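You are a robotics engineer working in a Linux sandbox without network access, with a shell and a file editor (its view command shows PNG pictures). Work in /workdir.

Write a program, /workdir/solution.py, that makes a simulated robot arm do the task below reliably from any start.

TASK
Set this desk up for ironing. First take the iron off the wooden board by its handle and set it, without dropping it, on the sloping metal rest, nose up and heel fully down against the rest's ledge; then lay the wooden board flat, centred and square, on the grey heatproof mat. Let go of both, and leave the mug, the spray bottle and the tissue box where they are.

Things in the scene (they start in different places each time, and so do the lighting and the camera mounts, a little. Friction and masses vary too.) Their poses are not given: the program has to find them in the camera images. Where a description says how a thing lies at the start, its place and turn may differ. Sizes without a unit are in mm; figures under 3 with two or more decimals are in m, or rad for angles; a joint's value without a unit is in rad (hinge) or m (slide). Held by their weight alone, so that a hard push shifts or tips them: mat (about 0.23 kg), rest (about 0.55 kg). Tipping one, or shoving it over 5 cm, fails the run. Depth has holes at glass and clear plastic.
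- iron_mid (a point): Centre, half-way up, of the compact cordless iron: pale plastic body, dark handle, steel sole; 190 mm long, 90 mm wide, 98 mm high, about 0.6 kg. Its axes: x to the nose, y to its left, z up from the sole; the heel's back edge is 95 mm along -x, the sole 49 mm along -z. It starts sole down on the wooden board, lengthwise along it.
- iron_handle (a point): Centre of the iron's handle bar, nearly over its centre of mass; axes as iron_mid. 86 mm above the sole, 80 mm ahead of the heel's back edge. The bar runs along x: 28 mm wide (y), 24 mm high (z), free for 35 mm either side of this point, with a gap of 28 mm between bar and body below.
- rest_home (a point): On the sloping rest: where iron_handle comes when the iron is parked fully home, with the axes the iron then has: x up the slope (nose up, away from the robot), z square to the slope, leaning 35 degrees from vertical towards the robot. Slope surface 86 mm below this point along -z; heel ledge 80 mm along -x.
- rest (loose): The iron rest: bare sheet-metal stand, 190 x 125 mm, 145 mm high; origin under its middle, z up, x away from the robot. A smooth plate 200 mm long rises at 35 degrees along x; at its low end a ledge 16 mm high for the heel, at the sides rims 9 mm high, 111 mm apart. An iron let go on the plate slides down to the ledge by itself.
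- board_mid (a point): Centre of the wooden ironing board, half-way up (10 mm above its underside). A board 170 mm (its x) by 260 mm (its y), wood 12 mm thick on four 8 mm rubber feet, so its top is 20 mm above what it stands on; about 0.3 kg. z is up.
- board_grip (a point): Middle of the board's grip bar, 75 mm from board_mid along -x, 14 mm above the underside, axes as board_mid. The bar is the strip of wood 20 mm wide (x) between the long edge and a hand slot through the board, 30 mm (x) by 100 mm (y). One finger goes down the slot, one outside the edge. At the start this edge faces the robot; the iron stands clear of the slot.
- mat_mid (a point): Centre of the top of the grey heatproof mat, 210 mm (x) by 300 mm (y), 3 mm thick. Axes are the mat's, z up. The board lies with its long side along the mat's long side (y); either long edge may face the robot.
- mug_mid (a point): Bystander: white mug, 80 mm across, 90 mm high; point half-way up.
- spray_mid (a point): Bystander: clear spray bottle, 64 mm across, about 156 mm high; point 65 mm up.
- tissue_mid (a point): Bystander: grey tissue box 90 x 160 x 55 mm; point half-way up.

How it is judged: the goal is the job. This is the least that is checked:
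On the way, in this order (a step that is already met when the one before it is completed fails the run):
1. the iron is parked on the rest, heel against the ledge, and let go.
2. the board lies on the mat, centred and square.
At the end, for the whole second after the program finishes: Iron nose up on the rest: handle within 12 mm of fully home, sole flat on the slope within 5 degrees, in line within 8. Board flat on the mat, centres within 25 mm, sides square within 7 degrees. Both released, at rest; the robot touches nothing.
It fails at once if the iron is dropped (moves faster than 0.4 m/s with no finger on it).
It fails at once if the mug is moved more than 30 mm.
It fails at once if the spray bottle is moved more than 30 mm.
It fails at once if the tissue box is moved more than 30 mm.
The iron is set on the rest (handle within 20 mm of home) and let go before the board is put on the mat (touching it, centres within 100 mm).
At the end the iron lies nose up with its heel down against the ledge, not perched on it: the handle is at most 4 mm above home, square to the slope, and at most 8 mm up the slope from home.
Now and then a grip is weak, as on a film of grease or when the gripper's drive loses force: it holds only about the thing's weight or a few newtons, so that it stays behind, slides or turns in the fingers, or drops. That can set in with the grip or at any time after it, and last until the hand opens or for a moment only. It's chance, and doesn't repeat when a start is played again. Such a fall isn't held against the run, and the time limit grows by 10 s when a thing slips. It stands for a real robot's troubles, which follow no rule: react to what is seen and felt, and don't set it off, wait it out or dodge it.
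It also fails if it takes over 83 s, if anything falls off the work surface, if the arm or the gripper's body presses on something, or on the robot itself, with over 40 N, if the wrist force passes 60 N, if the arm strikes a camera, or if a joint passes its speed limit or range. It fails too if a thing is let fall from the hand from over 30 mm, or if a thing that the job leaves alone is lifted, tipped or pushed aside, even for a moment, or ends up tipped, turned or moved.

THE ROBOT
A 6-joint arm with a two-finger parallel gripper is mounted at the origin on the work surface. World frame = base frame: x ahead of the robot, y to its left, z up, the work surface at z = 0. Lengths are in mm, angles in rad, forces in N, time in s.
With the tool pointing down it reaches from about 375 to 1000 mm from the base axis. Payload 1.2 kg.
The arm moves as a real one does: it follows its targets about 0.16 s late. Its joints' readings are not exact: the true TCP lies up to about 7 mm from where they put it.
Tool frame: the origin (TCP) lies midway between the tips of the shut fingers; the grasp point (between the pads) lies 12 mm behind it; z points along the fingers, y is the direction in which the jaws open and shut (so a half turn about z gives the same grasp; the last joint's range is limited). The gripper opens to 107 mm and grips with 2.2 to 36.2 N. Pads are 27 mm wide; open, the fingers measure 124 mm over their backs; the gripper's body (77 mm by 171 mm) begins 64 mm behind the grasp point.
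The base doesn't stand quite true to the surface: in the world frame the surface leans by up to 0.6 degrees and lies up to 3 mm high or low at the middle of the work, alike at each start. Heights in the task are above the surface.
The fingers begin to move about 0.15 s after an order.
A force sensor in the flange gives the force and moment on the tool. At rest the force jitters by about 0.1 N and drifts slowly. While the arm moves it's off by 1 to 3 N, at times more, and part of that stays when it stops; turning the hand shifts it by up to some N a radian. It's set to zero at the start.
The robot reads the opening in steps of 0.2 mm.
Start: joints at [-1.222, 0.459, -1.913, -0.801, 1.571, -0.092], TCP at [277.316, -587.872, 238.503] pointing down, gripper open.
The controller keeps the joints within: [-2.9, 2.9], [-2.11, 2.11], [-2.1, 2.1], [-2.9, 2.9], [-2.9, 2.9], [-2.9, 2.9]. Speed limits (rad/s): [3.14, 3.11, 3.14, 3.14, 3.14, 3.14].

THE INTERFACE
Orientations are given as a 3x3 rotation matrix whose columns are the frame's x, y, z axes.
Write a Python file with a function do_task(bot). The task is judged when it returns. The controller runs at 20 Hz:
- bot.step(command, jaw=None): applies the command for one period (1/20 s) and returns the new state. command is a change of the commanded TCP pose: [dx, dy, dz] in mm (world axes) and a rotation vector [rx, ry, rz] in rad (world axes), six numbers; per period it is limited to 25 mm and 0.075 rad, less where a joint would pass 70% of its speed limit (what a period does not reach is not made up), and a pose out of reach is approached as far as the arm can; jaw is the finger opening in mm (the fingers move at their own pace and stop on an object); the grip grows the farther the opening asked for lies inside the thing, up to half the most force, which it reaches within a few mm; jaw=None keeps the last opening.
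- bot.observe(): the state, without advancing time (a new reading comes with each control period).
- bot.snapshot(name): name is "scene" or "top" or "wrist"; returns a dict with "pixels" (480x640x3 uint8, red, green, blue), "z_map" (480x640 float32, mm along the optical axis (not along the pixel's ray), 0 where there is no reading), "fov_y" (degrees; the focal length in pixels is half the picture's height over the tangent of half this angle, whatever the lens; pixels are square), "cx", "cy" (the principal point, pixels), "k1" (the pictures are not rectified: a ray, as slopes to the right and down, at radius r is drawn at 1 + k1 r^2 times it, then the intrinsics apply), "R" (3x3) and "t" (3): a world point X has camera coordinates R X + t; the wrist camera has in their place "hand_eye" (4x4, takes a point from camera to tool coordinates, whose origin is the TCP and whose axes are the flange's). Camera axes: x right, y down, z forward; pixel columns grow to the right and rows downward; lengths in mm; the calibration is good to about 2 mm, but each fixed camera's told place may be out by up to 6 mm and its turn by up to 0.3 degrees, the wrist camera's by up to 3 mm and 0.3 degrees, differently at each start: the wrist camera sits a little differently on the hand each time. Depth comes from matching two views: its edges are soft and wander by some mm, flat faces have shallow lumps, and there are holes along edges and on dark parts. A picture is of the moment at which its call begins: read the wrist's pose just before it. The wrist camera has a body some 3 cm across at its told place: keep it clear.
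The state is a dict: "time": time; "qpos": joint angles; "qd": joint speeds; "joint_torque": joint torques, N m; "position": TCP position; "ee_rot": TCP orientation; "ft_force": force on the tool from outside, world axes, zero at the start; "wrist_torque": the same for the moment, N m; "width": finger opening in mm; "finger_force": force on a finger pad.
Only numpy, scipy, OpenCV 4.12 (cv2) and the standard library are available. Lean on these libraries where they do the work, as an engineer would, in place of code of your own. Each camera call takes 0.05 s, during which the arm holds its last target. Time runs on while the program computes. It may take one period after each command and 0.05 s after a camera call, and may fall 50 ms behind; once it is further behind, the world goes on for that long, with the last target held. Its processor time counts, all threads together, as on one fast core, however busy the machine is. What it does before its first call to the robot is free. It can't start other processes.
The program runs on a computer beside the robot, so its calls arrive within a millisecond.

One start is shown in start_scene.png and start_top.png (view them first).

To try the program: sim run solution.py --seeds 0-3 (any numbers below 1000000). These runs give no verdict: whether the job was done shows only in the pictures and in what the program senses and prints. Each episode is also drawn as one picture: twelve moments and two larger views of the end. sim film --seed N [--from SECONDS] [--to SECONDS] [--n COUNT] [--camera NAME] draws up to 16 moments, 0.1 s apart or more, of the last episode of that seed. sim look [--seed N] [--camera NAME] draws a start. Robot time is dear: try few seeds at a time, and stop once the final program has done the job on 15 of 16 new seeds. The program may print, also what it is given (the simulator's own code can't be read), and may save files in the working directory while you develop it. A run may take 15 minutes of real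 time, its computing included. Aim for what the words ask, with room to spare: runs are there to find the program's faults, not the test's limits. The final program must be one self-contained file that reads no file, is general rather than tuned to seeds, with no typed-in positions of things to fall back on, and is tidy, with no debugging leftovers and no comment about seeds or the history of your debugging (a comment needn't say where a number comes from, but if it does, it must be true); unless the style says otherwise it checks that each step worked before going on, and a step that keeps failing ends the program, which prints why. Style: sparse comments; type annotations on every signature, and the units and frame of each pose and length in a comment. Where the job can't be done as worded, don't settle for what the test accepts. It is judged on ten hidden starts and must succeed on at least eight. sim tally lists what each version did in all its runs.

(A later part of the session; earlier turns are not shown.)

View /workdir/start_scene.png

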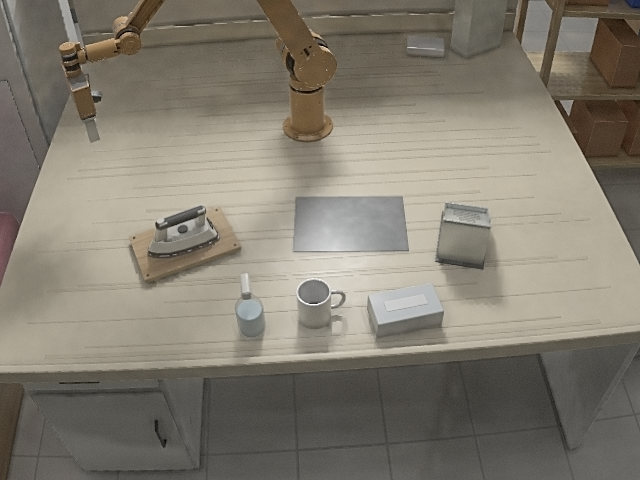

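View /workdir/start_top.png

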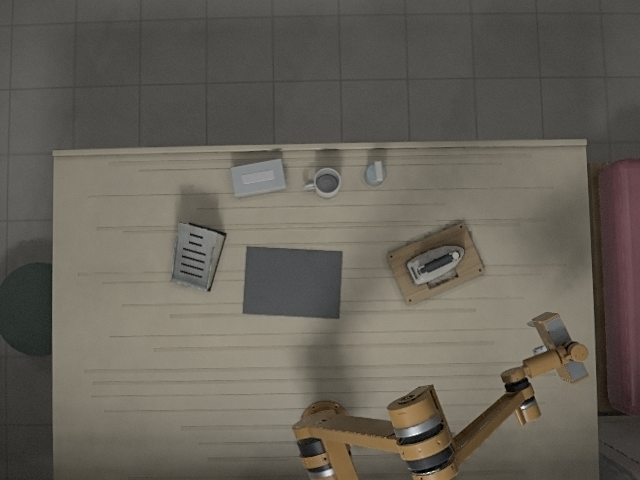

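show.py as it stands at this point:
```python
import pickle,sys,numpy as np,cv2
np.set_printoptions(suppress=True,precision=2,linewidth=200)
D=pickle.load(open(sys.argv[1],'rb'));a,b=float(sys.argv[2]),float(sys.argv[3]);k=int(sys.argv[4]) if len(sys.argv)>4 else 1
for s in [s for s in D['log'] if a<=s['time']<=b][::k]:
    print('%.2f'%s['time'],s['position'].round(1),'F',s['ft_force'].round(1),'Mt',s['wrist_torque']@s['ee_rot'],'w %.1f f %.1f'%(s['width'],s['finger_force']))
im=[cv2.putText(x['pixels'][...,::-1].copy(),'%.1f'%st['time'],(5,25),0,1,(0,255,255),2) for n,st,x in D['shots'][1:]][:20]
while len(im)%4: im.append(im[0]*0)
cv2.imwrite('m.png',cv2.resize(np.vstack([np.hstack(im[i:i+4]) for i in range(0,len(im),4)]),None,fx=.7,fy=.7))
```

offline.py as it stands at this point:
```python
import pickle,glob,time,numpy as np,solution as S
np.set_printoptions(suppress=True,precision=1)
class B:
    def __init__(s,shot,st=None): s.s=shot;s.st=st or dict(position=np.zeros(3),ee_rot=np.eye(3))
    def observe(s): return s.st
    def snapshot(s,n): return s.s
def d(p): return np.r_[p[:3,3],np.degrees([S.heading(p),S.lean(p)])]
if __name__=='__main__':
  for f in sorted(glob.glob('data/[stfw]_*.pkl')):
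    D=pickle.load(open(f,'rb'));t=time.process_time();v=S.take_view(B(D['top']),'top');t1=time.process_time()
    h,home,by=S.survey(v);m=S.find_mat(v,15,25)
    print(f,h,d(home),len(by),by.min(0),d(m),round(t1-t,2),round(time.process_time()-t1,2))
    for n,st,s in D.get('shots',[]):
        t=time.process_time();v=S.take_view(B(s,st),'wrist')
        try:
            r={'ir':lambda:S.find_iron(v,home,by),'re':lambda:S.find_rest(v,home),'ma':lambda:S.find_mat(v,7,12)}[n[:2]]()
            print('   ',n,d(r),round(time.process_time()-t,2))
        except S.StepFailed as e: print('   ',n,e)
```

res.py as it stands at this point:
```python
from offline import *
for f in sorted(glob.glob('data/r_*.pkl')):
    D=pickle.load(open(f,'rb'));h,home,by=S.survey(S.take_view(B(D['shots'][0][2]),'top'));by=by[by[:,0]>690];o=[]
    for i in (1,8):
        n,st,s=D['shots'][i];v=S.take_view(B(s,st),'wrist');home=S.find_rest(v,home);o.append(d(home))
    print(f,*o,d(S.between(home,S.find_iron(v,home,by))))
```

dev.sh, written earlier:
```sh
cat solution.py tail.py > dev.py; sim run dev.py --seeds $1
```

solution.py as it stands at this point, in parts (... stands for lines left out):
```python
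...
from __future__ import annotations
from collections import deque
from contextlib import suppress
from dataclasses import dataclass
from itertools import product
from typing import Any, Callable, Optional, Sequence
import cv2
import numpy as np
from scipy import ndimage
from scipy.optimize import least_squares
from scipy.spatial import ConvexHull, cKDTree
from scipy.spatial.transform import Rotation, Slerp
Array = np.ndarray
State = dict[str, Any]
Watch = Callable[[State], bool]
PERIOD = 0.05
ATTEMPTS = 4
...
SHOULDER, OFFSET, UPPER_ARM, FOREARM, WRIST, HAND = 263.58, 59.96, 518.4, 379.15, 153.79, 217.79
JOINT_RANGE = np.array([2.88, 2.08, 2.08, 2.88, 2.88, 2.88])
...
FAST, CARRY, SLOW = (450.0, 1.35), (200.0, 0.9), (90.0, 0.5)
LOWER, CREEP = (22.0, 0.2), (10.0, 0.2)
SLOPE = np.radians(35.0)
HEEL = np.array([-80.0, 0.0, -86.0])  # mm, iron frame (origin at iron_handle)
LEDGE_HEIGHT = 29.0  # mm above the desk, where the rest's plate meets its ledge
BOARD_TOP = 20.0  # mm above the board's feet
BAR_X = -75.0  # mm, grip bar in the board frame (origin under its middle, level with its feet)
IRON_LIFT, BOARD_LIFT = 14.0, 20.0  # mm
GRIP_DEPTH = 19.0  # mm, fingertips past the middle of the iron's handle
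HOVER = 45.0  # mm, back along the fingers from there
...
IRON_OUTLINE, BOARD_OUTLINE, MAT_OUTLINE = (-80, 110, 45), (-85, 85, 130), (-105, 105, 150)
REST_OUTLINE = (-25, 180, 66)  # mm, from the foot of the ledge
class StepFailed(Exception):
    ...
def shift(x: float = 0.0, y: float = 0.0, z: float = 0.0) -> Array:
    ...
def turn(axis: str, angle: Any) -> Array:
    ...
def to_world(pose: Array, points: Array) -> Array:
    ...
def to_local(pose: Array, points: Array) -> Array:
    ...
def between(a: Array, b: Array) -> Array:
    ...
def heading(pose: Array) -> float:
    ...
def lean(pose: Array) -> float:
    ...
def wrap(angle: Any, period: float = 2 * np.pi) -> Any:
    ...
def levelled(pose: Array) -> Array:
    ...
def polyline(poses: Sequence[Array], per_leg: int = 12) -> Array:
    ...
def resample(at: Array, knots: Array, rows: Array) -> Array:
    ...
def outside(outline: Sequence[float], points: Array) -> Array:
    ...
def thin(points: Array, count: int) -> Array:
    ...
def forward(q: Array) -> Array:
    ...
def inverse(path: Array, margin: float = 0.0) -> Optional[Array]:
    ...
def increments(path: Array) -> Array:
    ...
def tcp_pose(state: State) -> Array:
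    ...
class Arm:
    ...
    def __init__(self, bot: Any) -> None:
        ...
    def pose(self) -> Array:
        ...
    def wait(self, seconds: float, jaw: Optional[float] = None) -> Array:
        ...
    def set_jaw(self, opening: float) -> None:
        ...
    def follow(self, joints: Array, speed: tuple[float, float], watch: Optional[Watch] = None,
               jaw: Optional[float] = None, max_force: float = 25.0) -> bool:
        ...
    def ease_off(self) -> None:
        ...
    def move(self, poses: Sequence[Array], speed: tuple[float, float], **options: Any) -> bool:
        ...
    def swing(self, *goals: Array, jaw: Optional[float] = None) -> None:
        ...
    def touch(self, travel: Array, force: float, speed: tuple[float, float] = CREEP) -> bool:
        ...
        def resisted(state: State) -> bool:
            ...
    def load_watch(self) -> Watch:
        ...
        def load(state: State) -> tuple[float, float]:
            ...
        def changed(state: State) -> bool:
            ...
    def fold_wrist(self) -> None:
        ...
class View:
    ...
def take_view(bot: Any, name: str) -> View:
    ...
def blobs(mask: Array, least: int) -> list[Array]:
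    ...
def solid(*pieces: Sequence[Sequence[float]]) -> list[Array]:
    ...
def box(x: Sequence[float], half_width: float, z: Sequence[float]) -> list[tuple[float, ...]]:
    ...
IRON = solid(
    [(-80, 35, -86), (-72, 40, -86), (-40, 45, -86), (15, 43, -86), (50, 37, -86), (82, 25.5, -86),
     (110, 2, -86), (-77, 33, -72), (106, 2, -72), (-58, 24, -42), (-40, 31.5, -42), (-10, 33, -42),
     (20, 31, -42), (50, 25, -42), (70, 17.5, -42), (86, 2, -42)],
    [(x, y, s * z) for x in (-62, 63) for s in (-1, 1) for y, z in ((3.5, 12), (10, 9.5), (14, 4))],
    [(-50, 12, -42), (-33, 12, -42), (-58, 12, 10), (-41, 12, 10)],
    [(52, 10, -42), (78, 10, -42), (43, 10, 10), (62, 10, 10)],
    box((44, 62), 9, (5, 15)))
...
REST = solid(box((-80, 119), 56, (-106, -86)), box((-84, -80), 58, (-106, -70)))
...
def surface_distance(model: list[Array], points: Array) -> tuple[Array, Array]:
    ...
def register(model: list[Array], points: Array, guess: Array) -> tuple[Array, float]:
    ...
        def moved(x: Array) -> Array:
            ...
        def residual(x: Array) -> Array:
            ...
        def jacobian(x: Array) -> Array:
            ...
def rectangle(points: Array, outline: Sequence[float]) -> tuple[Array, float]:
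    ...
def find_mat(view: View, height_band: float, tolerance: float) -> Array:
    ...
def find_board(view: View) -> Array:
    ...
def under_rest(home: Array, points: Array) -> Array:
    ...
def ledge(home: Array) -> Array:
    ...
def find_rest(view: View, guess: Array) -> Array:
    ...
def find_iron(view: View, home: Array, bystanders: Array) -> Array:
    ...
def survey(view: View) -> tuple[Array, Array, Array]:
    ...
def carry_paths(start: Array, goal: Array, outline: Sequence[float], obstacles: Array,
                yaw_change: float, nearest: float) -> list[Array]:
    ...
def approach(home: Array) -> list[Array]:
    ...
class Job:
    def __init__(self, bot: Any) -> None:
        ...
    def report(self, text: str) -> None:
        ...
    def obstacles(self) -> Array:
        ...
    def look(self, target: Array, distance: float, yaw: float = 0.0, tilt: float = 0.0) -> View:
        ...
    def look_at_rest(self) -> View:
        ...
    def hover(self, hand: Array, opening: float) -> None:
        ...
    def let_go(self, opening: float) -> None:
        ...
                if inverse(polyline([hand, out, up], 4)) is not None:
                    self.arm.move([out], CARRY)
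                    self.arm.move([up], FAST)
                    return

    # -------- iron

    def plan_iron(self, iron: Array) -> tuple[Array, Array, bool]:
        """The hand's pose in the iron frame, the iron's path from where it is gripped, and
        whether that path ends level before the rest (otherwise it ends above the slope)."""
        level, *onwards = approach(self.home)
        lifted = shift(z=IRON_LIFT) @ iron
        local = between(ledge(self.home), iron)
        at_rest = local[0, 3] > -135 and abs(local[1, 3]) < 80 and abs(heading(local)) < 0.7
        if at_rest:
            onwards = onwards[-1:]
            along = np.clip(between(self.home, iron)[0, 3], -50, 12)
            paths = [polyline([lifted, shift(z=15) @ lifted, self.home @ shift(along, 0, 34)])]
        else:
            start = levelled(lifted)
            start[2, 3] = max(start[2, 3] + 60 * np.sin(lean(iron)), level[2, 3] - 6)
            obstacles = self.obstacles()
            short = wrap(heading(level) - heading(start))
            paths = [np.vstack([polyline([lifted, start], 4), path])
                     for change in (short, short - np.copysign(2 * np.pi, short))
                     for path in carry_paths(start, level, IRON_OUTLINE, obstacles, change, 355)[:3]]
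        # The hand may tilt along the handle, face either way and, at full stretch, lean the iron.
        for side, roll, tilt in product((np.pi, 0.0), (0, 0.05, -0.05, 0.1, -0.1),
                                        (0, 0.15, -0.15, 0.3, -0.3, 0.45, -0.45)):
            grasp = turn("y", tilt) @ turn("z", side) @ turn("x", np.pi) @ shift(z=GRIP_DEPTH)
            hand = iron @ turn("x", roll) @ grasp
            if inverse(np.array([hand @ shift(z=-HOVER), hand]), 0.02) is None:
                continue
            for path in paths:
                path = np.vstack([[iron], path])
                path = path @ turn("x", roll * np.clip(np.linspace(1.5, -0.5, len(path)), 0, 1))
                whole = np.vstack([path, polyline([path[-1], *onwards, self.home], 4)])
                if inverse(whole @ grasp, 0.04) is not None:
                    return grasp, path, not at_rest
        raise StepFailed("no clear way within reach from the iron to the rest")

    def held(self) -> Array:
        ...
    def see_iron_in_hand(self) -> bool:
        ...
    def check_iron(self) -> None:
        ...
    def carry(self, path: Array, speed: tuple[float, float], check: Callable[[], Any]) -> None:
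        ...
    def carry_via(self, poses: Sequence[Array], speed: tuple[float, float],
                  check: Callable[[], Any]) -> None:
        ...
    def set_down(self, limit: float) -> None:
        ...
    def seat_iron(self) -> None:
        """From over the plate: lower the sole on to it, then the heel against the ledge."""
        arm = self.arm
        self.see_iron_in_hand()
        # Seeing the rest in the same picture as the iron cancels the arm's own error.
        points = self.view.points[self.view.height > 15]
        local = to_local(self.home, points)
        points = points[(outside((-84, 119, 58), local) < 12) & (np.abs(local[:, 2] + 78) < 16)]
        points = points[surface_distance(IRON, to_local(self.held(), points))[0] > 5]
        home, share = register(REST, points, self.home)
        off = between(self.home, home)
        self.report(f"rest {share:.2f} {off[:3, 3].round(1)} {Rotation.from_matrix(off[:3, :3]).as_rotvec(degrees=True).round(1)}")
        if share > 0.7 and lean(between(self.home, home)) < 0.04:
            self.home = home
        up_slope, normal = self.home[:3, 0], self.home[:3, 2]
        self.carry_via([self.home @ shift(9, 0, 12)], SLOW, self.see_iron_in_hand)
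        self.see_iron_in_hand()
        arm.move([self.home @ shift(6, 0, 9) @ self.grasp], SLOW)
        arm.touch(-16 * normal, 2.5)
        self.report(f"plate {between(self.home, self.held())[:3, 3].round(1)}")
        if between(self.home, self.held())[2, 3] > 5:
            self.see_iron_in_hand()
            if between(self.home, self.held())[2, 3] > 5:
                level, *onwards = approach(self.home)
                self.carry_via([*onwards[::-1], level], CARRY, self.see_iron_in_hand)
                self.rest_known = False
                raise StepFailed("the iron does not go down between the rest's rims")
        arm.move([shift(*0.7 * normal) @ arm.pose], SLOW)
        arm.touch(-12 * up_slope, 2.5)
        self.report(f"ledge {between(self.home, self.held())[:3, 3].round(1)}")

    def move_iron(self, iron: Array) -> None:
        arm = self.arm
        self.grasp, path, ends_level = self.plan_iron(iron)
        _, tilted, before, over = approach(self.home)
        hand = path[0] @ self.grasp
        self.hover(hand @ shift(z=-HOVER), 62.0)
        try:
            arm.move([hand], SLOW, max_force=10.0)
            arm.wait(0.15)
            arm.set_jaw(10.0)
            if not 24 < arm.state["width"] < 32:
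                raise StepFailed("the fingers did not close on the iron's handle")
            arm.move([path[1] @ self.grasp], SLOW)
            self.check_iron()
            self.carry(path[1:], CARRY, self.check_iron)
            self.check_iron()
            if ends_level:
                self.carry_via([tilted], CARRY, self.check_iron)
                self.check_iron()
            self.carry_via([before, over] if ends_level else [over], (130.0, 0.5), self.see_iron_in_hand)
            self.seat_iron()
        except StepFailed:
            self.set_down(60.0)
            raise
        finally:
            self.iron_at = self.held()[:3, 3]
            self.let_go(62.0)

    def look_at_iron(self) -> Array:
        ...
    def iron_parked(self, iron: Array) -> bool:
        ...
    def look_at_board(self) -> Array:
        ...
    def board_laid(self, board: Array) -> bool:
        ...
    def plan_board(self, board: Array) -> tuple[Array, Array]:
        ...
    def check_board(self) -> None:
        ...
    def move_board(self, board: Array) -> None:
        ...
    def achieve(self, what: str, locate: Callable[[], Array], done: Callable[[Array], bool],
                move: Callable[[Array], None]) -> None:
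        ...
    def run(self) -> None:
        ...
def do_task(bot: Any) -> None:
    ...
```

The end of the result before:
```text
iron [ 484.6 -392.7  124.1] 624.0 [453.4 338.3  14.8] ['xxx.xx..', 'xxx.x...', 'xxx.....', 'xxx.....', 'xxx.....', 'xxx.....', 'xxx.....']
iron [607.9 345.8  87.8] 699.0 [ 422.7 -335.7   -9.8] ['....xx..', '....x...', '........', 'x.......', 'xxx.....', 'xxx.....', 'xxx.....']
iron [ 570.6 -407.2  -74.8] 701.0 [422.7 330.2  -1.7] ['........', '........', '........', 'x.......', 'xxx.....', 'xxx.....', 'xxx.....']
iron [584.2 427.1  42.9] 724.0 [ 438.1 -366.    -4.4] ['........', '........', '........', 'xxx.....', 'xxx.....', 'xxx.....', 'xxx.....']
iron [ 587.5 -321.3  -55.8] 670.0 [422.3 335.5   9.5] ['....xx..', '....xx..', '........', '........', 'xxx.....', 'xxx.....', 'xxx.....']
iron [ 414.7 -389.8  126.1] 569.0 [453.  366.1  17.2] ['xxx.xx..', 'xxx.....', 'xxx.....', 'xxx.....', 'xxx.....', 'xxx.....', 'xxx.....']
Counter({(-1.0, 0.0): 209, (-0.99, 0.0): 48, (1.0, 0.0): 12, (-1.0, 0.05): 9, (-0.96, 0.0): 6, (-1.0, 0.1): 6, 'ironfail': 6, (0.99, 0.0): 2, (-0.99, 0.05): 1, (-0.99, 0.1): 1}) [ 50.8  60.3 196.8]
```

```bash
cd /workdir; python3 - <<'E'
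s=open('solution.py').read()
def rep(a,b,new):
    global s
    i=s.index(a);j=s.index(b,i);s=s[:i]+new+s[j:]
def sub(a,b):
    global s
    assert a in s,a
    s=s.replace(a,b)
rep("    def plan_iron","        level, *onwards",'''    def plan_iron(self, iron: Array) -> tuple[Array, Array, list[Array]]:
        """The hand's pose in the iron frame, the iron's path to the front of the rest, and its
        further poses from there: none if it must be set down there and gripped anew."""
''')
sub('''        at_rest = local[0, 3] > -135 and abs(local[1, 3]) < 80 and abs(heading(local)) < 0.7
        if at_rest:
            onwards = onwards[-1:]
''','''        if local[0, 3] > -135 and abs(local[1, 3]) < 80 and abs(heading(local)) < 0.7:
            endings = [onwards[-1:]]
''')
sub("            start = levelled(lifted)\n","            endings = [onwards, []]\n            start = levelled(lifted)\n")
sub('''                     for path in carry_paths(start, level, IRON_OUTLINE, obstacles, change, 355)[:3]]''','''                     for nearest in (355, 400)
                     for path in carry_paths(start, level, IRON_OUTLINE, obstacles, change, nearest)[:2]]''')
rep("        for side, roll, tilt in product","            grasp = turn",'''        for ending, side, roll, tilt in product(endings, (np.pi, 0.0), (0, 0.05, -0.05, 0.1, -0.1),
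                                                (0, 0.15, -0.15, 0.3, -0.3, 0.45, -0.45)):
''')
sub('''            if inverse(np.array([hand @ shift(z=-HOVER), hand]), 0.02) is None:
                continue
''','''            if inverse(np.array([hand @ shift(z=-HOVER), hand]), 0.02) is None:
                continue
            if ending and inverse(np.array([*ending, self.home]) @ grasp, 0.04) is None:
                continue
''')
sub('''                whole = np.vstack([path, polyline([path[-1], *onwards, self.home], 4)])
                if inverse(whole @ grasp, 0.04) is not None:
                    return grasp, path, not at_rest
''','''                if inverse(np.array([*path, *ending]) @ grasp, 0.04) is not None:
                    return grasp, path, ending
''')
sub('''path, ends_level = self.plan_iron(iron)
        _, tilted, before, over = approach(self.home)
''','''path, onwards = self.plan_iron(iron)
''')
rep("            if ends_level:","            self.seat_iron()",'''            if not onwards:
                raise StepFailed("the rest is out of reach with this grip")
            if len(onwards) > 1:
                self.carry_via([onwards.pop(0)], CARRY, self.check_iron)
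                self.check_iron()
            self.carry_via(onwards, (130.0, 0.5), self.see_iron_in_hand)
''')
open('solution.py','w').write(s)
s=open('plan.py').read()
s=s.replace("g,p,_=","g,p,e=").replace("C[float(","C[len(e),float(")
open('plan.py','w').write(s)
E
OMP_NUM_THREADS=1 python3 plan.py | tail -30; sh dev.sh 10-15 | grep -v "in hand\|desk\|plate\|peaks\|in place\|  mat"
```

```text
iron [607.9 345.8  87.8] 699.0 [ 422.7 -335.7   -9.8] ['....xx..', '....x...', '........', 'x.......', 'xxx.....', 'xxx.....', 'xxx.....']
iron [ 570.6 -407.2  -74.8] 701.0 [422.7 330.2  -1.7] ['........', '........', '........', 'x.......', 'xxx.....', 'xxx.....', 'xxx.....']
iron [584.2 427.1  42.9] 724.0 [ 438.1 -366.    -4.4] ['........', '........', '........', 'xxx.....', 'xxx.....', 'xxx.....', 'xxx.....']
iron [ 587.5 -321.3  -55.8] 670.0 [422.3 335.5   9.5] ['....xx..', '....xx..', '........', '........', 'xxx.....', 'xxx.....', 'xxx.....']
Counter({(3, -1.0, 0.0): 209, (3, -0.99, 0.0): 52, (3, 1.0, 0.0): 12, (3, -0.96, 0.0): 6, (3, -1.0, 0.05): 6, (3, -1.0, 0.1): 5, 'ironfail': 4, (0, 1.0, 0.0): 2, (3, 0.99, 0.0): 2, (3, -0.99, 0.05): 1, (3, -0.99, 0.1): 1}) [ 64.4  95.8 187.1]
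seed 10: ran (58.65 s, 0.35 s of it while the program computed)
  printed:
      9.3 s  iron [  75.9 -777.6 -106.2] 36.5 -104.9
     22.1 s  rest 1.00 [0.5 0.3 2.6] [-0.1  0.   0. ]
     26.4 s  ledge [ 0.5 -0.2  1.2]
     29.2 s  iron [ 1.8 -0.6 -0.1] 0.8 -0.1
     32.4 s  board [   3.8 -390.4   -4.6] -13.5
     40.7 s  the board has left the fingers
     42.8 s  board [   7.1 -391.    -4.8] -13.4
     57.2 s  board [ 5.2  0.4 -0.2] 0.2
    data/r_27376.pkl
seed 11: ran (45.39 s, 0.34 s of it while the program computed)
  printed:
      8.0 s  iron [ 25.4 678.4 -53.9] 37.1 -95.5
     19.9 s  rest 1.00 [ 1.5 -1.3  0.3] [-0.3  1.3 -2.1]
     24.2 s  ledge [ 1.3 -0.3  1.1]
     26.9 s  iron [1.3 0.6 0.2] 0.5 -0.5
     30.0 s  board [-24.  428.2  -0.1] 0.4
     44.0 s  board [ 5.9 -2.7 -0.4] 0.0
    data/r_12535.pkl
seed 12: ran (56.94 s, 0.59 s of it while the program computed)
  printed:
      9.2 s  iron [  17.5 -755.9  -69.4] 36.6 -95.2
     16.3 s  the iron has left the fingers
     18.3 s  iron [  14.6 -755.5  -67.3] 36.5 -95.8
     30.6 s  rest 1.00 [-2.2  1.   1.5] [-0.1 -0.  -0.3]
     35.0 s  ledge [-0.1 -0.2  0.9]
     37.8 s  iron [ 2.6 -0.5 -0.1] 0.7 0.1
     40.9 s  board [  37.5 -406.1   -5.6] 1.0
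     55.5 s  board [ 1.2 -0.  -0. ] -0.1
    data/r_10073.pkl
seed 13: ran (47.02 s, 0.32 s of it while the program computed)
  printed:
      9.1 s  iron [ -88.8 -671.5    8.6] 36.1 -125.2
     21.0 s  rest 1.00 [-1.2  0.   1.8] [-0.1  0.  -0.3]
     25.3 s  ledge [ 0.4 -0.2  1.4]
     28.0 s  iron [ 1.  -0.4  0.2] 0.5 0.3
     31.2 s  board [  30.  -424.4   -5.7] -17.8
     45.6 s  board [1.7 1.9 0.2] 0.3
    data/r_6683.pkl
seed 14: ran (46.96 s, 0.36 s of it while the program computed)
  printed:
      8.0 s  iron [-126.6  804.2   43.1] 35.7 -77.5
     20.1 s  rest 1.00 [-0.8  1.3  1.1] [-0.1  0.   0.2]
     24.5 s  ledge [ 0.  -0.3  1. ]
     27.1 s  iron [2.1 0.6 0.1] 0.4 -0.4
     30.5 s  board [ 65.2 533.4   0.4] -0.6
     45.5 s  board [ 2.7 -1.2 -0.4] 0.3
    data/r_22380.pkl
seed 15: ran (47.35 s, 0.3 s of it while the program computed)
  printed:
      8.5 s  iron [ 166.6  785.2 -161.7] 35.8 -110.1
     21.6 s  rest 1.00 [-2.4  1.4  0.2] [-0.2 -0.  -0.1]
     25.9 s  ledge [ 0.5 -0.2  1.2]
     28.7 s  iron [ 1.5  0.9 -0.1] 0.7 -0.2
     32.0 s  board [ 27.3 357.9  -1.4] -1.0
     46.0 s  board [ 4.6 -1.2  0.3] 0.1
    data/r_5627.pkl
seed 10 drawn, picture: /workdir/pics/film_35_10.png
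seed 11 drawn, picture: /workdir/pics/film_35_11.png
seed 12 drawn, picture: /workdir/pics/film_35_12.png
seed 13 drawn, picture: /workdir/pics/film_35_13.png
seed 14 drawn, picture: /workdir/pics/film_35_14.png
seed 15 drawn, picture: /workdir/pics/film_35_15.png
6 run
```

```bash
cd /workdir; python3 show.py data/r_27376.pkl 37.3 41.5 2;python3 show.py data/r_10073.pkl 12.3 17 2; python3 show.py data/r_12535.pkl 14.5 20 3; cat > res.py <<'E'
from offline import *
D=pickle.load(open('data/r_12535.pkl','rb'));h,home,by=S.survey(S.take_view(B(D['shots'][0][2]),'top'));print(d(home))
for i in (1,8):
    n,st,s=D['shots'][i];v=S.take_view(B(s,st),'wrist');home=S.find_rest(v,home);print(d(home),home[2,1])
    for k in range(2): home=S.find_rest(v,home);print(' ',d(home),home[2,1])
E
python3 res.py
```

View /workdir/m.png

```text
37.34 [ 407.5 -414.8   -2.7] F [ 2.3 -2.2  0.5] Mt [ 0.06  0.05 -0.03] w 40.0 f 0.0
37.44 [ 407.6 -414.9   -2. ] F [ 2.7 -1.9  0.1] Mt [ 0.07  0.03 -0.04] w 35.5 f 0.0
37.54 [ 407.6 -414.7   -1.8] F [ 3.4 -2.3 -1. ] Mt [ 0.   -0.   -0.09] w 19.9 f 18.1
37.64 [ 407.6 -414.7   -1.8] F [ 2.2 -1.6 -0.7] Mt [ 0.1   0.09 -0.08] w 19.9 f 18.1
37.74 [ 407.6 -414.7   -1.8] F [ 2.5 -1.7 -1.8] Mt [ 0.11  0.07 -0.13] w 19.9 f 13.8
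37.84 [ 407.6 -414.7   -0.8] F [ 2.3 -2.  -1.5] Mt [ 0.06  0.04 -0.1 ] w 19.9 f 12.6
37.94 [ 407.5 -414.7    2.6] F [ 3.2 -1.9 -2.1] Mt [ 0.06  0.04 -0.12] w 19.9 f 12.6
38.04 [ 407.5 -414.7    8. ] F [ 1.7 -1.5 -2.1] Mt [ 0.13  0.05 -0.08] w 19.7 f 12.6
38.14 [ 407.6 -414.8   13.6] F [ 1.4 -2.6 -0.6] Mt [ 0.21  0.05 -0.05] w 19.3 f 12.6
38.24 [ 407.8 -415.1   17.5] F [ 3.  -2.2 -0.1] Mt [ 0.09  0.04 -0.05] w 6.8 f 0.0
38.34 [ 407.7 -415.    18.6] F [ 2.3 -1.5 -0.5] Mt [ 0.08  0.05 -0.03] w 4.3 f 0.0
38.44 [ 407.6 -414.8   18.6] F [ 2.4 -2.  -0.4] Mt [ 0.09  0.06 -0.04] w 4.1 f 0.0
38.59 [ 407.6 -414.8   18.6] F [ 2.2 -1.8 -0.5] Mt [ 0.08  0.05 -0.04] w 4.1 f 0.0
38.69 [ 407.6 -414.8   18.6] F [ 2.3 -2.1 -0.6] Mt [ 0.08  0.05 -0.04] w 4.1 f 0.0
38.79 [ 407.6 -414.8   18.6] F [ 2.1 -1.8 -0.7] Mt [ 0.08  0.05 -0.04] w 4.1 f 0.0
38.89 [ 407.6 -414.8   18.6] F [ 2.2 -2.  -0.5] Mt [ 0.09  0.05 -0.04] w 4.1 f 0.0
38.99 [ 407.6 -414.8   18.6] F [ 2.2 -1.9 -0.5] Mt [ 0.09  0.05 -0.04] w 4.1 f 0.0
39.09 [ 407.6 -414.8   18.6] F [ 2.1 -2.1 -0.5] Mt [ 0.08  0.05 -0.04] w 16.9 f 0.0
39.19 [ 407.5 -414.8   18.5] F [ 2.  -2.  -0.4] Mt [ 0.07  0.05 -0.03] w 35.1 f 0.0
39.29 [ 407.5 -414.7   18.4] F [ 2.1 -2.1 -0.5] Mt [ 0.07  0.05 -0.03] w 39.4 f 0.0
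39.39 [ 407.5 -414.7   18.4] F [ 1.9 -1.8 -0.2] Mt [ 0.07  0.05 -0.04] w 40.0 f 0.0
39.49 [ 407.5 -414.7   18.4] F [ 2.  -1.7 -0.4] Mt [ 0.07  0.05 -0.03] w 40.0 f 0.0
39.59 [ 407.3 -414.5   18.7] F [ 2.1 -2.1 -0.4] Mt [ 0.07  0.05 -0.03] w 40.0 f 0.0
39.69 [ 407.  -414.1   22.7] F [ 2.2 -1.8 -1.2] Mt [ 0.08  0.05 -0.04] w 40.0 f 0.0
39.79 [ 407.2 -414.3   33.3] F [ 3.2 -2.2 -1.5] Mt [ 0.08  0.05 -0.05] w 40.0 f 0.0
39.89 [ 407.5 -414.7   49.2] F [ 1.7 -2.5 -1. ] Mt [ 0.08  0.04 -0.05] w 40.0 f 0.0
39.99 [ 407.7 -414.9   64.4] F [ 2.  -1.8 -0.1] Mt [ 0.1   0.06 -0.04] w 40.0 f 0.0
40.09 [ 407.8 -415.1   74.3] F [ 2.1 -2.6  0.4] Mt [ 0.09  0.05 -0.04] w 40.0 f 0.0
40.19 [ 407.6 -414.9   78.2] F [ 2.5 -2.  -0.2] Mt [ 0.08  0.04 -0.04] w 40.0 f 0.0
40.29 [ 407.2 -414.3   83.4] F [ 3.1 -2.1 -1.3] Mt [ 0.08  0.04 -0.04] w 40.0 f 0.0
40.39 [ 407.3 -414.5   99.6] F [ 2.1 -2.9 -1. ] Mt [ 0.08  0.05 -0.06] w 40.0 f 0.0
40.49 [ 407.9 -415.2  128.9] F [ 2.6 -2.  -0.8] Mt [ 0.08  0.04 -0.03] w 40.0 f 0.0
40.59 [ 408.4 -415.8  166. ] F [ 2.5 -1.2  1.2] Mt [ 0.07  0.04 -0.05] w 40.0 f 0.0
40.69 [ 408.3 -415.7  197.9] F [ 2.8 -1.8  2.1] Mt [ 0.07  0.04 -0.03] w 40.0 f 0.0
40.79 [ 408.  -415.4  217.4] F [ 2.2 -2.   1.5] Mt [ 0.09  0.05 -0.05] w 40.0 f 0.0
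40.89 [ 407.7 -415.   224.1] F [ 3.1 -2.4  0.1] Mt [ 0.08  0.05 -0.04] w 40.0 f 0.0
40.99 [ 407.5 -414.7  225.7] F [ 1.9 -2.5 -0.6] Mt [ 0.08  0.04 -0.03] w 53.1 f 0.0
41.09 [ 407.4 -414.   228.8] F [ 2.6 -1.9 -0.2] Mt [ 0.08  0.05 -0.03] w 73.0 f 0.0
41.19 [ 407.4 -413.3  233.8] F [ 2.7 -2.8 -1.4] Mt [ 0.1   0.06 -0.02] w 93.9 f 0.0
41.29 [ 407.4 -412.3  240.2] F [ 2.2 -1.9  0.7] Mt [ 0.09  0.08 -0.03] w 105.1 f 0.0
41.39 [ 407.3 -411.2  246.8] F [ 2.1 -3.  -1.8] Mt [ 0.1  0.1 -0. ] w 106.6 f 0.0
41.49 [ 407.2 -410.1  253.2] F [ 2.9 -1.8 -1. ] Mt [ 0.09  0.1  -0.01] w 106.8 f 0.0
12.33 [ 527.6 -394.8   85.3] F [ 1.9 -0.1  0.4] Mt [0.09 0.03 0.03] w 62.1 f 0.0
12.43 [ 527.6 -394.8   85.3] F [ 1.7 -0.5  0.5] Mt [0.09 0.02 0.02] w 62.1 f 0.0
12.53 [ 527.6 -394.8   85.2] F [ 1.9 -0.   0.2] Mt [0.08 0.02 0.03] w 49.0 f 0.0
12.63 [ 528.1 -394.7   85.2] F [13.  -4.   7.1] Mt [-2.05 -0.53 -0.01] w 29.1 f 4.8
12.73 [ 528.  -394.8   85.1] F [4.7 0.4 2.4] Mt [-0.4   0.08  0.05] w 28.0 f 17.9
12.83 [ 528.1 -394.8   85. ] F [ 5.2  0.6 -2.3] Mt [-0.76  0.07 -0.08] w 28.0 f 18.1
12.93 [ 528.  -394.8   85. ] F [3.5 0.8 0. ] Mt [-0.47  0.05 -0.03] w 28.0 f 18.1
13.03 [ 527.7 -394.7   85.7] F [ 3.6  0.1 -3.9] Mt [-0.35 -0.02  0.05] w 28.0 f 18.1
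13.13 [ 527.2 -394.4   89.2] F [ 2.9  0.6 -4.2] Mt [-0.36 -0.    0.02] w 28.0 f 18.1
13.23 [ 527.3 -394.6   94. ] F [ 2.4 -0.4 -3.7] Mt [-0.19  0.01  0.01] w 27.8 f 18.1
13.33 [ 527.3 -394.7   97.7] F [ 1.8  0.6 -3.9] Mt [0.   0.01 0.02] w 27.8 f 18.1
13.43 [ 527.4 -394.8   98.9] F [ 1.7  0.2 -3.5] Mt [0.07 0.01 0.02] w 27.8 f 18.1
13.53 [ 527.4 -394.8   99. ] F [ 1.6  0.1 -3.8] Mt [0.06 0.02 0.01] w 27.8 f 18.1
13.68 [ 527.4 -394.8   99. ] F [ 1.1  0.4 -4. ] Mt [0.08 0.04 0.02] w 27.8 f 18.1
13.78 [ 527.4 -394.9   99.1] F [ 1.4  0.3 -3.9] Mt [0.08 0.05 0.03] w 27.8 f 18.1
13.88 [ 527.4 -394.9   99.1] F [ 1.3  0.5 -3.5] Mt [0.11 0.06 0.03] w 27.8 f 18.1
13.98 [ 527.5 -394.9   99.1] F [ 1.2  0.5 -3.3] Mt [0.13 0.06 0.02] w 27.8 f 18.1
14.08 [ 527.5 -394.9   99.1] F [ 1.6  0.5 -3.7] Mt [0.14 0.05 0.02] w 27.8 f 18.1
14.18 [ 527.5 -394.8   99.1] F [ 1.2  0.5 -3.7] Mt [0.14 0.04 0.02] w 27.8 f 18.1
14.28 [ 527.5 -394.9   99.1] F [ 1.3  0.  -3.4] Mt [0.16 0.04 0.03] w 27.8 f 18.1
14.38 [ 527.5 -394.9   99.1] F [ 1.2  0.8 -3.2] Mt [0.17 0.03 0.03] w 27.8 f 18.1
14.48 [ 527.5 -394.9   99.1] F [ 0.9  0.2 -2.8] Mt [0.25 0.07 0.02] w 27.8 f 18.1
14.58 [ 527.3 -394.8   98.8] F [-1.7  1.3  3.5] Mt [0.65 0.09 0.01] w 27.8 f 18.1
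14.68 [ 527.3 -394.9   98.6] F [-1.2  1.2  2.7] Mt [0.6  0.15 0.  ] w 27.8 f 18.1
14.78 [ 527.6 -394.9   98.5] F [ 1.2 -0.1 -0.4] Mt [0.16 0.   0.04] w 32.5 f 0.2
14.88 [ 527.9 -395.    98.7] F [ 2.  -0.   0.1] Mt [0.08 0.01 0.04] w 50.7 f 0.0
14.98 [ 527.8 -395.    98.7] F [ 1.7  0.1 -0.1] Mt [0.09 0.01 0.03] w 60.6 f 0.0
15.08 [ 527.7 -394.9   98.8] F [ 1.7 -0.2  0.1] Mt [0.08 0.02 0.02] w 61.8 f 0.0
15.18 [ 527.7 -394.9   98.8] F [1.8 0.1 0.2] Mt [0.07 0.01 0.03] w 62.1 f 0.0
15.28 [ 527.6 -394.8   98.9] F [ 1.9 -0.5 -0.2] Mt [0.07 0.02 0.02] w 62.1 f 0.0
15.38 [ 527.4 -394.7  101.2] F [ 2.   0.3 -1.1] Mt [ 0.06 -0.    0.04] w 62.1 f 0.0
15.48 [ 527.6 -394.9  108.7] F [ 1.7  0.9 -1. ] Mt [0.07 0.01 0.03] w 62.1 f 0.0
15.58 [ 528.  -395.3  122.1] F [ 2.6  0.3 -1. ] Mt [ 0.06 -0.01  0.04] w 62.1 f 0.0
15.68 [ 528.6 -395.7  138.3] F [ 2.1 -0.7  0.1] Mt [0.07 0.01 0.03] w 62.1 f 0.0
15.78 [ 529.1 -395.8  151. ] F [ 1.7  0.1 -0.3] Mt [0.06 0.01 0.02] w 62.1 f 0.0
15.88 [ 529.3 -395.6  157.5] F [ 1.6 -0.2 -0.2] Mt [0.04 0.01 0.03] w 62.1 f 0.0
15.98 [ 528.1 -394.4  159.7] F [ 2.4 -0.  -0.5] Mt [ 0.03 -0.01  0.03] w 62.1 f 0.0
16.08 [ 522.2 -389.4  166.1] F [ 2.7  0.2 -0.2] Mt [ 0.04 -0.    0.02] w 62.1 f 0.0
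16.18 [ 511.7 -381.3  182.1] F [ 2.5  0.4 -0.4] Mt [ 0.06 -0.01  0.03] w 62.1 f 0.0
16.28 [ 499.  -371.8  202. ] F [ 2.1 -0.1  0.8] Mt [0.11 0.02 0.03] w 62.1 f 0.0
16.38 [ 488.3 -363.8  218.7] F [2.1 0.6 1.1] Mt [0.12 0.04 0.03] w 62.1 f 0.0
16.48 [ 483.4 -360.2  226.3] F [1.9 0.6 0.1] Mt [0.1  0.02 0.03] w 62.1 f 0.0
16.58 [ 482.1 -359.6  226.1] F [ 2.3  0.5 -0.2] Mt [0.08 0.03 0.03] w 74.9 f 0.0
16.68 [ 481.9 -359.8  226.1] F [ 3.2 -0.5 -0. ] Mt [0.11 0.04 0.02] w 95.0 f 0.0
16.78 [ 482.2 -360.4  228.2] F [2.4 0.2 0.1] Mt [0.11 0.03 0.04] w 105.3 f 0.0
16.88 [ 482.7 -361.3  231.4] F [1.3 0.1 0.1] Mt [0.07 0.04 0.03] w 106.6 f 0.0
16.98 [ 483.2 -362.1  234.8] F [ 0.9  0.4 -0.3] Mt [0.06 0.05 0.02] w 106.8 f 0.0
14.53 [386.6 -37.7  99.3] F [ 0.3  2.3 -4.8] Mt [0.02 0.04 0.03] w 27.8 f 18.1
14.68 [376.2 -65.8  99.1] F [-0.9  3.7 -4.2] Mt [0.02 0.05 0.03] w 27.8 f 18.1
14.82 [365.8 -93.9  98.9] F [ 0.1  5.1 -5.2] Mt [0.01 0.04 0.04] w 27.8 f 18.1
14.97 [ 355.4 -122.    98.8] F [ 1.4  2.9 -4.6] Mt [0.01 0.04 0.03] w 27.8 f 18.1
15.12 [ 344.8 -150.    98.7] F [-0.6  3.4 -4. ] Mt [0.01 0.08 0.03] w 27.8 f 18.1
15.28 [ 334.6 -178.2   98.9] F [-1.6  2.8 -4.8] Mt [0.02 0.06 0.04] w 27.8 f 18.1
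15.43 [ 324.2 -206.3   98.7] F [-1.   3.5 -5.6] Mt [0.01 0.05 0.03] w 27.8 f 18.1
15.57 [ 313.8 -234.5   98.5] F [-0.4  3.5 -4.6] Mt [0.   0.05 0.05] w 27.8 f 18.1
15.72 [ 303.5 -262.6   98.3] F [ 0.2  2.5 -3.7] Mt [-0.    0.06  0.03] w 27.8 f 18.1
15.88 [ 293.2 -290.8   98.1] F [-1.3  1.6 -4.6] Mt [-0.01  0.05  0.04] w 27.8 f 18.1
16.02 [ 282.9 -319.    97.9] F [ 0.8  3.5 -4.5] Mt [0.   0.04 0.04] w 27.8 f 18.1
16.18 [ 273.3 -346.5   97.8] F [-1.1  2.9 -4. ] Mt [0.06 0.14 0.03] w 27.8 f 18.1
16.32 [ 273.5 -367.2   97.6] F [-1.9  1.9 -4.7] Mt [0.08 0.2  0.03] w 27.8 f 18.1
16.48 [ 289.3 -376.8   97.4] F [-3.3  1.3 -5.1] Mt [0.07 0.08 0.03] w 27.8 f 18.1
16.62 [ 309.6 -377.1   97.1] F [-0.9  2.7 -5. ] Mt [-0.   -0.05  0.03] w 27.8 f 18.1
16.77 [ 319.2 -376.2   96.5] F [-1.2  2.7 -5.1] Mt [-0.01 -0.03  0.03] w 27.8 f 18.1
16.93 [ 320.4 -376.3   96.5] F [-1.9  2.6 -4.9] Mt [0.   0.05 0.03] w 27.8 f 18.1
17.12 [ 320.7 -376.5   96.5] F [-1.8  2.  -5.4] Mt [0.01 0.1  0.02] w 27.8 f 18.1
17.27 [ 324.  -375.8   95.9] F [-1.9  2.3 -5.5] Mt [-0.    0.14  0.03] w 27.8 f 18.1
17.43 [ 331.7 -375.1   98.2] F [-2.1  2.6 -4.8] Mt [0.   0.27 0.03] w 27.8 f 18.1
17.57 [ 343.  -374.9  103. ] F [-2.   3.  -5.6] Mt [-0.    0.43  0.03] w 27.8 f 18.1
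17.73 [ 351.6 -375.   107.7] F [-2.3  1.6 -5.7] Mt [-0.01  0.57  0.03] w 27.8 f 18.1
17.88 [ 355.5 -374.8  109.6] F [-2.8  2.  -5.5] Mt [0.01 0.67 0.03] w 27.8 f 18.1
18.02 [ 356.7 -374.5  109.6] F [-2.3  2.1 -5.9] Mt [-0.01  0.7   0.04] w 27.8 f 18.1
18.23 [ 357.  -374.4  109.7] F [-2.4  2.1 -6.5] Mt [-0.01  0.73  0.04] w 27.8 f 18.1
18.38 [ 360.2 -374.2  110. ] F [-3.4  2.4 -5.6] Mt [-0.02  0.81  0.03] w 27.8 f 18.1
18.52 [ 371.8 -373.8  110.9] F [-3.4  1.5 -6.3] Mt [-0.01  0.85  0.03] w 27.8 f 18.1
18.68 [ 389.9 -372.6  112.5] F [-3.3  2.6 -6.5] Mt [-0.01  0.88  0.03] w 27.8 f 18.1
18.82 [ 409.2 -371.2  114.2] F [-2.7  2.7 -5.5] Mt [-0.02  0.97  0.04] w 27.8 f 18.1
18.98 [ 428.4 -370.   116.3] F [-3.9  2.3 -5.5] Mt [-0.03  1.05  0.04] w 27.8 f 18.1
19.12 [ 446.5 -368.8  120.3] F [-4.4  2.2 -6.6] Mt [-0.03  1.13  0.03] w 27.8 f 18.1
19.27 [ 463.6 -368.   128.8] F [-3.4  2.2 -6.8] Mt [-0.01  1.16  0.04] w 27.8 f 18.1
19.43 [ 479.7 -367.1  140.1] F [-2.9  3.1 -7.2] Mt [-0.03  1.1   0.03] w 27.8 f 18.1
19.57 [ 492.2 -366.1  149.1] F [-3.6  2.8 -6.6] Mt [-0.03  1.06  0.04] w 27.8 f 18.1
19.73 [ 498.2 -365.7  153.4] F [-2.9  1.9 -6.5] Mt [-0.03  1.09  0.04] w 27.8 f 18.1
19.88 [ 499.  -365.8  154.1] F [-3.5  1.8 -7. ] Mt [-0.02  1.14  0.04] w 27.8 f 18.1
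[ 490.6 -372.7  145.2    4.9   35. ]
[ 499.1 -364.4  141.     3.    35.9] -0.01069924730972459
  [ 501.3 -366.4  140.7    1.2   34.6] 0.00303256268581056
  [ 501.3 -366.4  140.7    1.2   34.6] 0.0030325626858105584
[ 502.  -366.9  141.2    1.    34.6] 0.003513584650026551
  [ 502.  -366.9  141.2    1.    34.6] 0.003513584650026542
  [ 502.  -366.9  141.2    1.    34.6] 0.0035135846500264985
```

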